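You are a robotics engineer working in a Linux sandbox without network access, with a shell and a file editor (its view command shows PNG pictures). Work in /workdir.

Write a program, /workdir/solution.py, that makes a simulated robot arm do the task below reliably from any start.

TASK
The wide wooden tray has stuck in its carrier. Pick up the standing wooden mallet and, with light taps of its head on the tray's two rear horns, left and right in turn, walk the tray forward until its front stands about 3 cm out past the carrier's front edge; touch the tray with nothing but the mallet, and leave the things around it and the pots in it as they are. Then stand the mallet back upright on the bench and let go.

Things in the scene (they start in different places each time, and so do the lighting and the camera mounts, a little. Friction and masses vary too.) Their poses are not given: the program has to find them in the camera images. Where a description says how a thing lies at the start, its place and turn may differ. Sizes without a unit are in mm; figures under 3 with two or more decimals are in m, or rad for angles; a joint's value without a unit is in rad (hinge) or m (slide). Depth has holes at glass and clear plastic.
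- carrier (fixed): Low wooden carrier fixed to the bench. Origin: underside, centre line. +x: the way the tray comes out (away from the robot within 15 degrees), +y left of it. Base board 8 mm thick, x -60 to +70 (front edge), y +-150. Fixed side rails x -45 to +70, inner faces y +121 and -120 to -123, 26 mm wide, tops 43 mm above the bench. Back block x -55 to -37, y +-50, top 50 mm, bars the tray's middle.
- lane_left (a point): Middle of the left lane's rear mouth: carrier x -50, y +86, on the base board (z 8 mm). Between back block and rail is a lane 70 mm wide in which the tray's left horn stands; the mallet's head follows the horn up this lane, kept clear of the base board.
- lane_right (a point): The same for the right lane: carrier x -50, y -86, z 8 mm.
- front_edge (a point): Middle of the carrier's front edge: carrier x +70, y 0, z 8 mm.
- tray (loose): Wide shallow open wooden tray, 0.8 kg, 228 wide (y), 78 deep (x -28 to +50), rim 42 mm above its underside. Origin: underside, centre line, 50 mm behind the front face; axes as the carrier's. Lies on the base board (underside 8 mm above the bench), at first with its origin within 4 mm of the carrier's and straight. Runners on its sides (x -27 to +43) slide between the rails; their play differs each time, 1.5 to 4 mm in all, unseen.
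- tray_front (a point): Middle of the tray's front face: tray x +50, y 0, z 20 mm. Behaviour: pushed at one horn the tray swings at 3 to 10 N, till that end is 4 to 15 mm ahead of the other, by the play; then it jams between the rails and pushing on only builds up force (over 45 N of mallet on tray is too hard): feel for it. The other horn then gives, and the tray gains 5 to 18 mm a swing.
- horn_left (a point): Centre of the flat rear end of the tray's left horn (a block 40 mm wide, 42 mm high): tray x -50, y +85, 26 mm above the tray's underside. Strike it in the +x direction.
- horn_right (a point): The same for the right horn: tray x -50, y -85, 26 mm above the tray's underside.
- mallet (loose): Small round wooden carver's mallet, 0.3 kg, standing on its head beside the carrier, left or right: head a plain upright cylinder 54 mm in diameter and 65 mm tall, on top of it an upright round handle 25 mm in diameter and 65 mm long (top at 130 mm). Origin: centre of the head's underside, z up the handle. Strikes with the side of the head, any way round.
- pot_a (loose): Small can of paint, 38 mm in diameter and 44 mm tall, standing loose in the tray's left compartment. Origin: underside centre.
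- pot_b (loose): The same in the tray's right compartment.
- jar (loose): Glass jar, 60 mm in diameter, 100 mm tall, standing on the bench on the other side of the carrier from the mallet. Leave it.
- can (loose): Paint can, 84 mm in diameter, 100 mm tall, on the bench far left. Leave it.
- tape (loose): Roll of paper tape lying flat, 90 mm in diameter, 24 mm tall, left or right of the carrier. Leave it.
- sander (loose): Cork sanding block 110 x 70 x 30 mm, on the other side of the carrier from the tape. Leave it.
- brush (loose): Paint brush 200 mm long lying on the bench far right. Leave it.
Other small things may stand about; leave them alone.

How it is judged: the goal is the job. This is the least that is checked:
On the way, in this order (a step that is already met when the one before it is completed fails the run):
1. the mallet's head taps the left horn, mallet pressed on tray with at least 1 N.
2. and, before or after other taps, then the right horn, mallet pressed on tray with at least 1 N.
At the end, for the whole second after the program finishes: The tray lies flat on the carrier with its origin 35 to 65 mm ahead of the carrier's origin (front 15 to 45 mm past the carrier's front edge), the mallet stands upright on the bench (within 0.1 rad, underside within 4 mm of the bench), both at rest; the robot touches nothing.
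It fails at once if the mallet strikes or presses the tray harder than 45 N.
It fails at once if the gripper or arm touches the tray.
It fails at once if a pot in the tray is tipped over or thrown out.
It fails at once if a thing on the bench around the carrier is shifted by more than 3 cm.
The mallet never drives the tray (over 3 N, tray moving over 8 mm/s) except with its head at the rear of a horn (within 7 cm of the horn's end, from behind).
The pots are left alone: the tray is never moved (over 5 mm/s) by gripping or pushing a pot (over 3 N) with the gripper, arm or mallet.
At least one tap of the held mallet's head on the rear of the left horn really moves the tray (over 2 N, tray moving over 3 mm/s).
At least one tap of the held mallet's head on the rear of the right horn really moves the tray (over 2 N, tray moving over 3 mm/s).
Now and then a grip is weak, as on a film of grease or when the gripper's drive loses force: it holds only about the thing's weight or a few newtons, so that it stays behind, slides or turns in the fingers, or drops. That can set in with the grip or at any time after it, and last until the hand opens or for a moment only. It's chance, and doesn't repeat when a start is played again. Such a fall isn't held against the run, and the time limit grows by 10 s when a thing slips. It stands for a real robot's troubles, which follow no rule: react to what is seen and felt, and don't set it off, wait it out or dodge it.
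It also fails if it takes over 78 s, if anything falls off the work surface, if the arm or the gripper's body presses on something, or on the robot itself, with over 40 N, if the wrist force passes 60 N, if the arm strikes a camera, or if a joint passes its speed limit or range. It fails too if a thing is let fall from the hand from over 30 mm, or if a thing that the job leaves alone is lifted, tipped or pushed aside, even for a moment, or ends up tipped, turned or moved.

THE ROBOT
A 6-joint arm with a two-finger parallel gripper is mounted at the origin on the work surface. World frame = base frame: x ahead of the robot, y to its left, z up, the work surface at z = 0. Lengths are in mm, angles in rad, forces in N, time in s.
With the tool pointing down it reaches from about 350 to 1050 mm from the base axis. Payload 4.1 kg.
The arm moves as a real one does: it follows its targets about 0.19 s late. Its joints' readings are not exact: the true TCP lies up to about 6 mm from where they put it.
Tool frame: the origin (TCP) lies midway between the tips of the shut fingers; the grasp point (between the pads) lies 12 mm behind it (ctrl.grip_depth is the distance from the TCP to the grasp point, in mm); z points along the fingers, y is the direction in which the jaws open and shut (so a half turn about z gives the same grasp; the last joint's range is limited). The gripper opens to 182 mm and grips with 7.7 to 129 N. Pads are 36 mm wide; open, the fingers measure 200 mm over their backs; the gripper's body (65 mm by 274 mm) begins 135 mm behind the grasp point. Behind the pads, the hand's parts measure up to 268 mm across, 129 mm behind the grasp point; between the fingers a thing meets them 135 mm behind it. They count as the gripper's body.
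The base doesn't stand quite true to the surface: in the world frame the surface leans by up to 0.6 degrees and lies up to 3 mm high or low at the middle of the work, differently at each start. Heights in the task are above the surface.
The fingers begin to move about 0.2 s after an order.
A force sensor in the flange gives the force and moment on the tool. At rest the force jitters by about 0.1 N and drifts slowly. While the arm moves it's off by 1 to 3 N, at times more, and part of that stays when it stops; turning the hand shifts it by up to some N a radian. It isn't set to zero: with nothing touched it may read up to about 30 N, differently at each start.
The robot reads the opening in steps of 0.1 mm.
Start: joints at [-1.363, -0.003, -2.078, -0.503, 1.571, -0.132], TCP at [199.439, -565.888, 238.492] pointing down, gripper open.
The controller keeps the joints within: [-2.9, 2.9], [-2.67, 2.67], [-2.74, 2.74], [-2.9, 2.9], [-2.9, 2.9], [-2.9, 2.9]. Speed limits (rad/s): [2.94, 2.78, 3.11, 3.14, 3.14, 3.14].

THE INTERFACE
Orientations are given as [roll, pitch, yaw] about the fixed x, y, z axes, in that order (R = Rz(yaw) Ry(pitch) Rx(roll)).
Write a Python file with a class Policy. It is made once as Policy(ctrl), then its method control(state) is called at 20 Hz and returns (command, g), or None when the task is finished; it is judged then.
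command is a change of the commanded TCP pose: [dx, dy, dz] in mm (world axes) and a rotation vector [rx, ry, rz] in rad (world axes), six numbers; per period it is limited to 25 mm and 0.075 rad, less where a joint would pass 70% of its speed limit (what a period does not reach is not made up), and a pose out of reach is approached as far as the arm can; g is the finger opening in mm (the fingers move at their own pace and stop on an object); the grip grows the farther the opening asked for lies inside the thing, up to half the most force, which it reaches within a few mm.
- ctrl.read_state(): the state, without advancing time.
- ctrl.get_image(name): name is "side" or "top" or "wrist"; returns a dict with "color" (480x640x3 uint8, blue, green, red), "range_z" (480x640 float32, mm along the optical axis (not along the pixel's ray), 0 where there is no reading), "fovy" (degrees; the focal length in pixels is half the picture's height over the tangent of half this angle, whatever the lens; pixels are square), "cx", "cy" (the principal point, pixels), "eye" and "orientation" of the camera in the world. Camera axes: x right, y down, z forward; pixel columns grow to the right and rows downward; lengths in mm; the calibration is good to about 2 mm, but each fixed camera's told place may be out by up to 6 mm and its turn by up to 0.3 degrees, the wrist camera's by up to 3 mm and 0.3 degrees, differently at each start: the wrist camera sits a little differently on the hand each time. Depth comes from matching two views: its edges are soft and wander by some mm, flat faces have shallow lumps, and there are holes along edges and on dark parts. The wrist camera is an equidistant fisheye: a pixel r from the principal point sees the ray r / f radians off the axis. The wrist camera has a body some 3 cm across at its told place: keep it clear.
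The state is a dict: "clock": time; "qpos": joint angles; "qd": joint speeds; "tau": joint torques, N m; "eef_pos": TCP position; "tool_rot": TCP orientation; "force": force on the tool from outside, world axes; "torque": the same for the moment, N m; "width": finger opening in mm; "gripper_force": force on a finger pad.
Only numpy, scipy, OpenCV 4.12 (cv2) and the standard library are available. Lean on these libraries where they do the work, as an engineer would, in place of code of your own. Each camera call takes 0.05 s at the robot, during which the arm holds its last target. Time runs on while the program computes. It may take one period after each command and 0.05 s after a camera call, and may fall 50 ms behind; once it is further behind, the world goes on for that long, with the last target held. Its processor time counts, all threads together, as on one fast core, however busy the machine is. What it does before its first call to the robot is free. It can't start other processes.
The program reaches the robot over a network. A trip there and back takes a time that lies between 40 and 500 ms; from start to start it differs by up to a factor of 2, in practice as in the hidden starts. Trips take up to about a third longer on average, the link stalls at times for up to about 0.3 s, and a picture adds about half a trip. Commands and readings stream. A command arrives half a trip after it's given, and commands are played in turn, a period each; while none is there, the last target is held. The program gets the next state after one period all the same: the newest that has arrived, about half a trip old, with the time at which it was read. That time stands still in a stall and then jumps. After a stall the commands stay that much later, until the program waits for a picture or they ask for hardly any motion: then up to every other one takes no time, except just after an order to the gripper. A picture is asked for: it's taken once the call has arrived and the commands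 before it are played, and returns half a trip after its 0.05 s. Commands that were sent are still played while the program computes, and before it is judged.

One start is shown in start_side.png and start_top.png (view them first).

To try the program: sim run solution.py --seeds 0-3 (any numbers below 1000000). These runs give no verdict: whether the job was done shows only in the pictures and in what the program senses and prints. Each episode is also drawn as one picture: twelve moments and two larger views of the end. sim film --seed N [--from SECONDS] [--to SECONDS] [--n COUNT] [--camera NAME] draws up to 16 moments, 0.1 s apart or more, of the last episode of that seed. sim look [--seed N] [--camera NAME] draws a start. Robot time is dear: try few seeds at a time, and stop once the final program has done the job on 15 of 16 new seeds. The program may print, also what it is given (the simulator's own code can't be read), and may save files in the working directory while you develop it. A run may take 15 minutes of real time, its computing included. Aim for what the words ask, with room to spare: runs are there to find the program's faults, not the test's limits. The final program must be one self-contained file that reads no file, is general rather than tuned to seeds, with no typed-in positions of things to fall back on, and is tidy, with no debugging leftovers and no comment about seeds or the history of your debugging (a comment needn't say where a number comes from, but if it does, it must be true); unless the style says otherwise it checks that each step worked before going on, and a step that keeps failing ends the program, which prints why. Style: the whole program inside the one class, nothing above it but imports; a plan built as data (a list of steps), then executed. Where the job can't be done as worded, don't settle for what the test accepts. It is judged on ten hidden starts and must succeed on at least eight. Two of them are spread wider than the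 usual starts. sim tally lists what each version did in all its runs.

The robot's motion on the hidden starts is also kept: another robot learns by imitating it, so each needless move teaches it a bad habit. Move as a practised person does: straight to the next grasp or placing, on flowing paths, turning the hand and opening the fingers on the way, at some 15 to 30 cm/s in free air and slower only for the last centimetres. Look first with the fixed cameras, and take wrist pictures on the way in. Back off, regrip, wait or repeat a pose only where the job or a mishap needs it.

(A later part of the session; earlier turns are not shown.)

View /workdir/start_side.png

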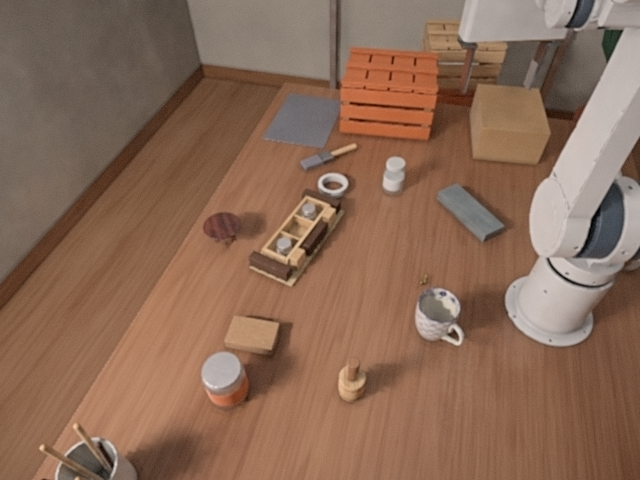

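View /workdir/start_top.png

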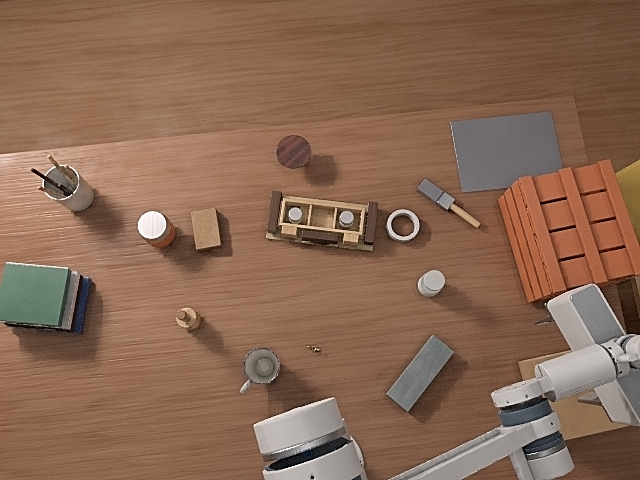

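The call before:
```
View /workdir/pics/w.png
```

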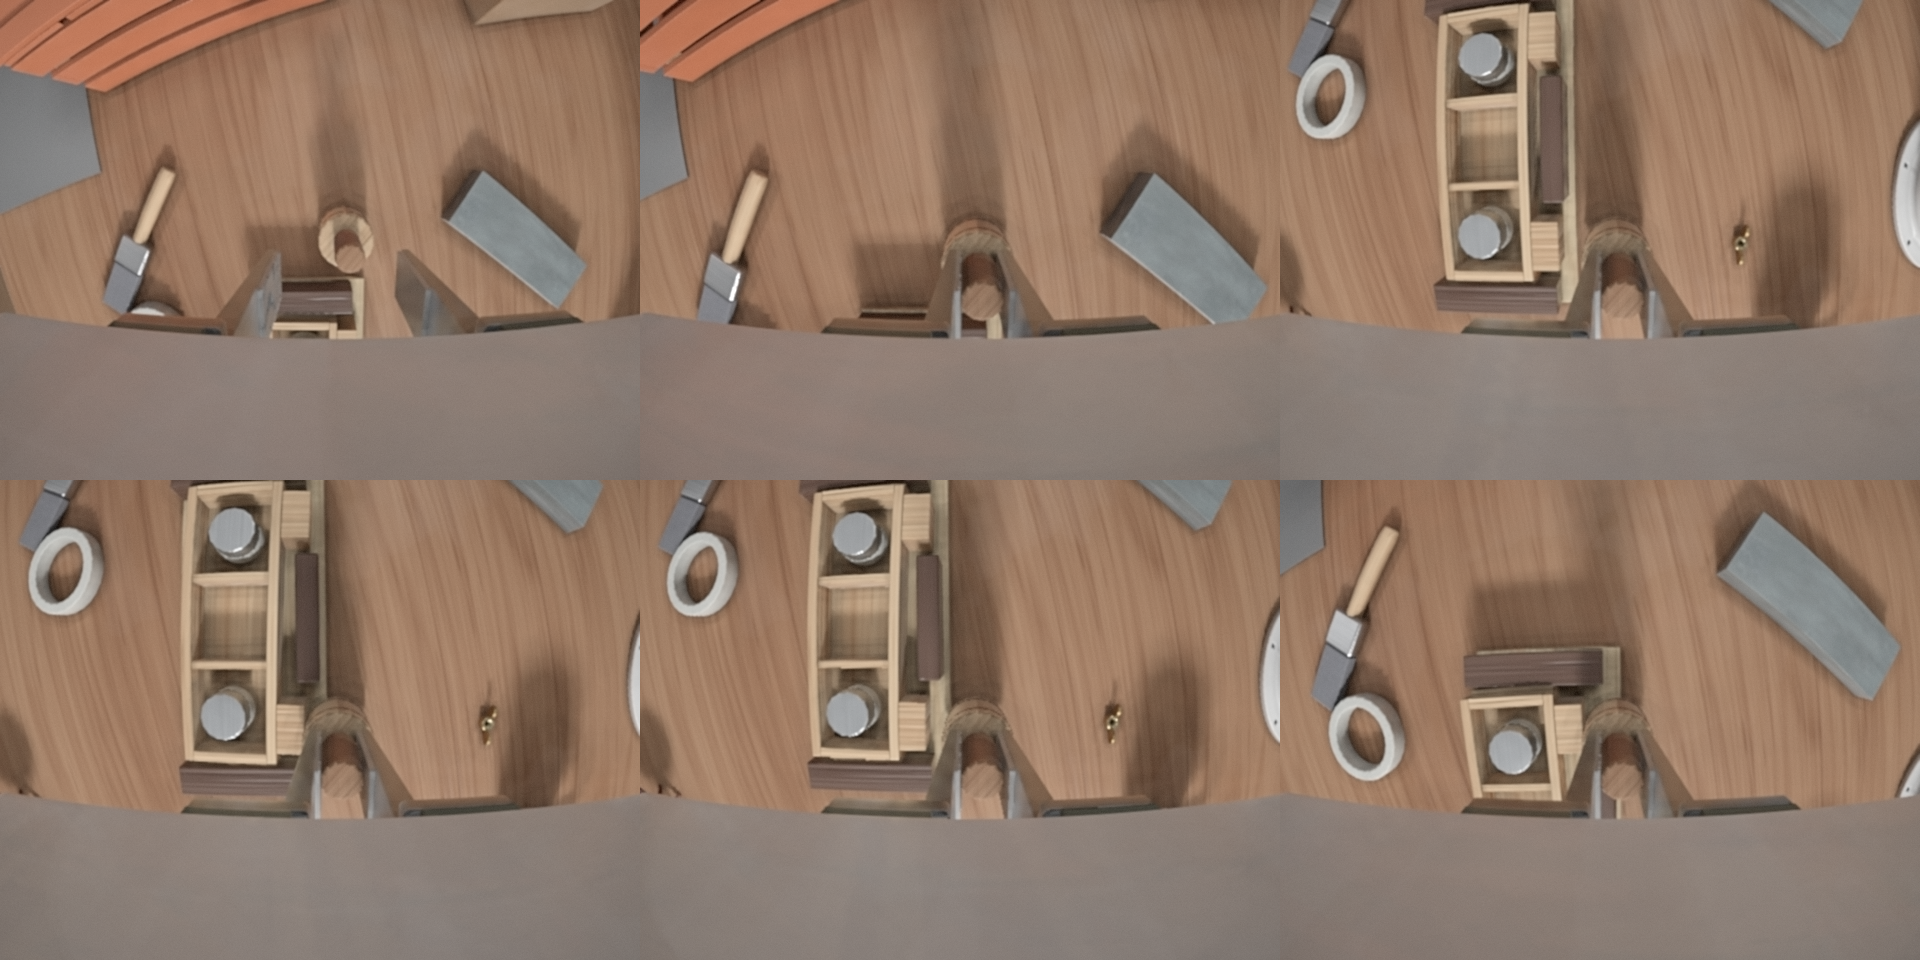

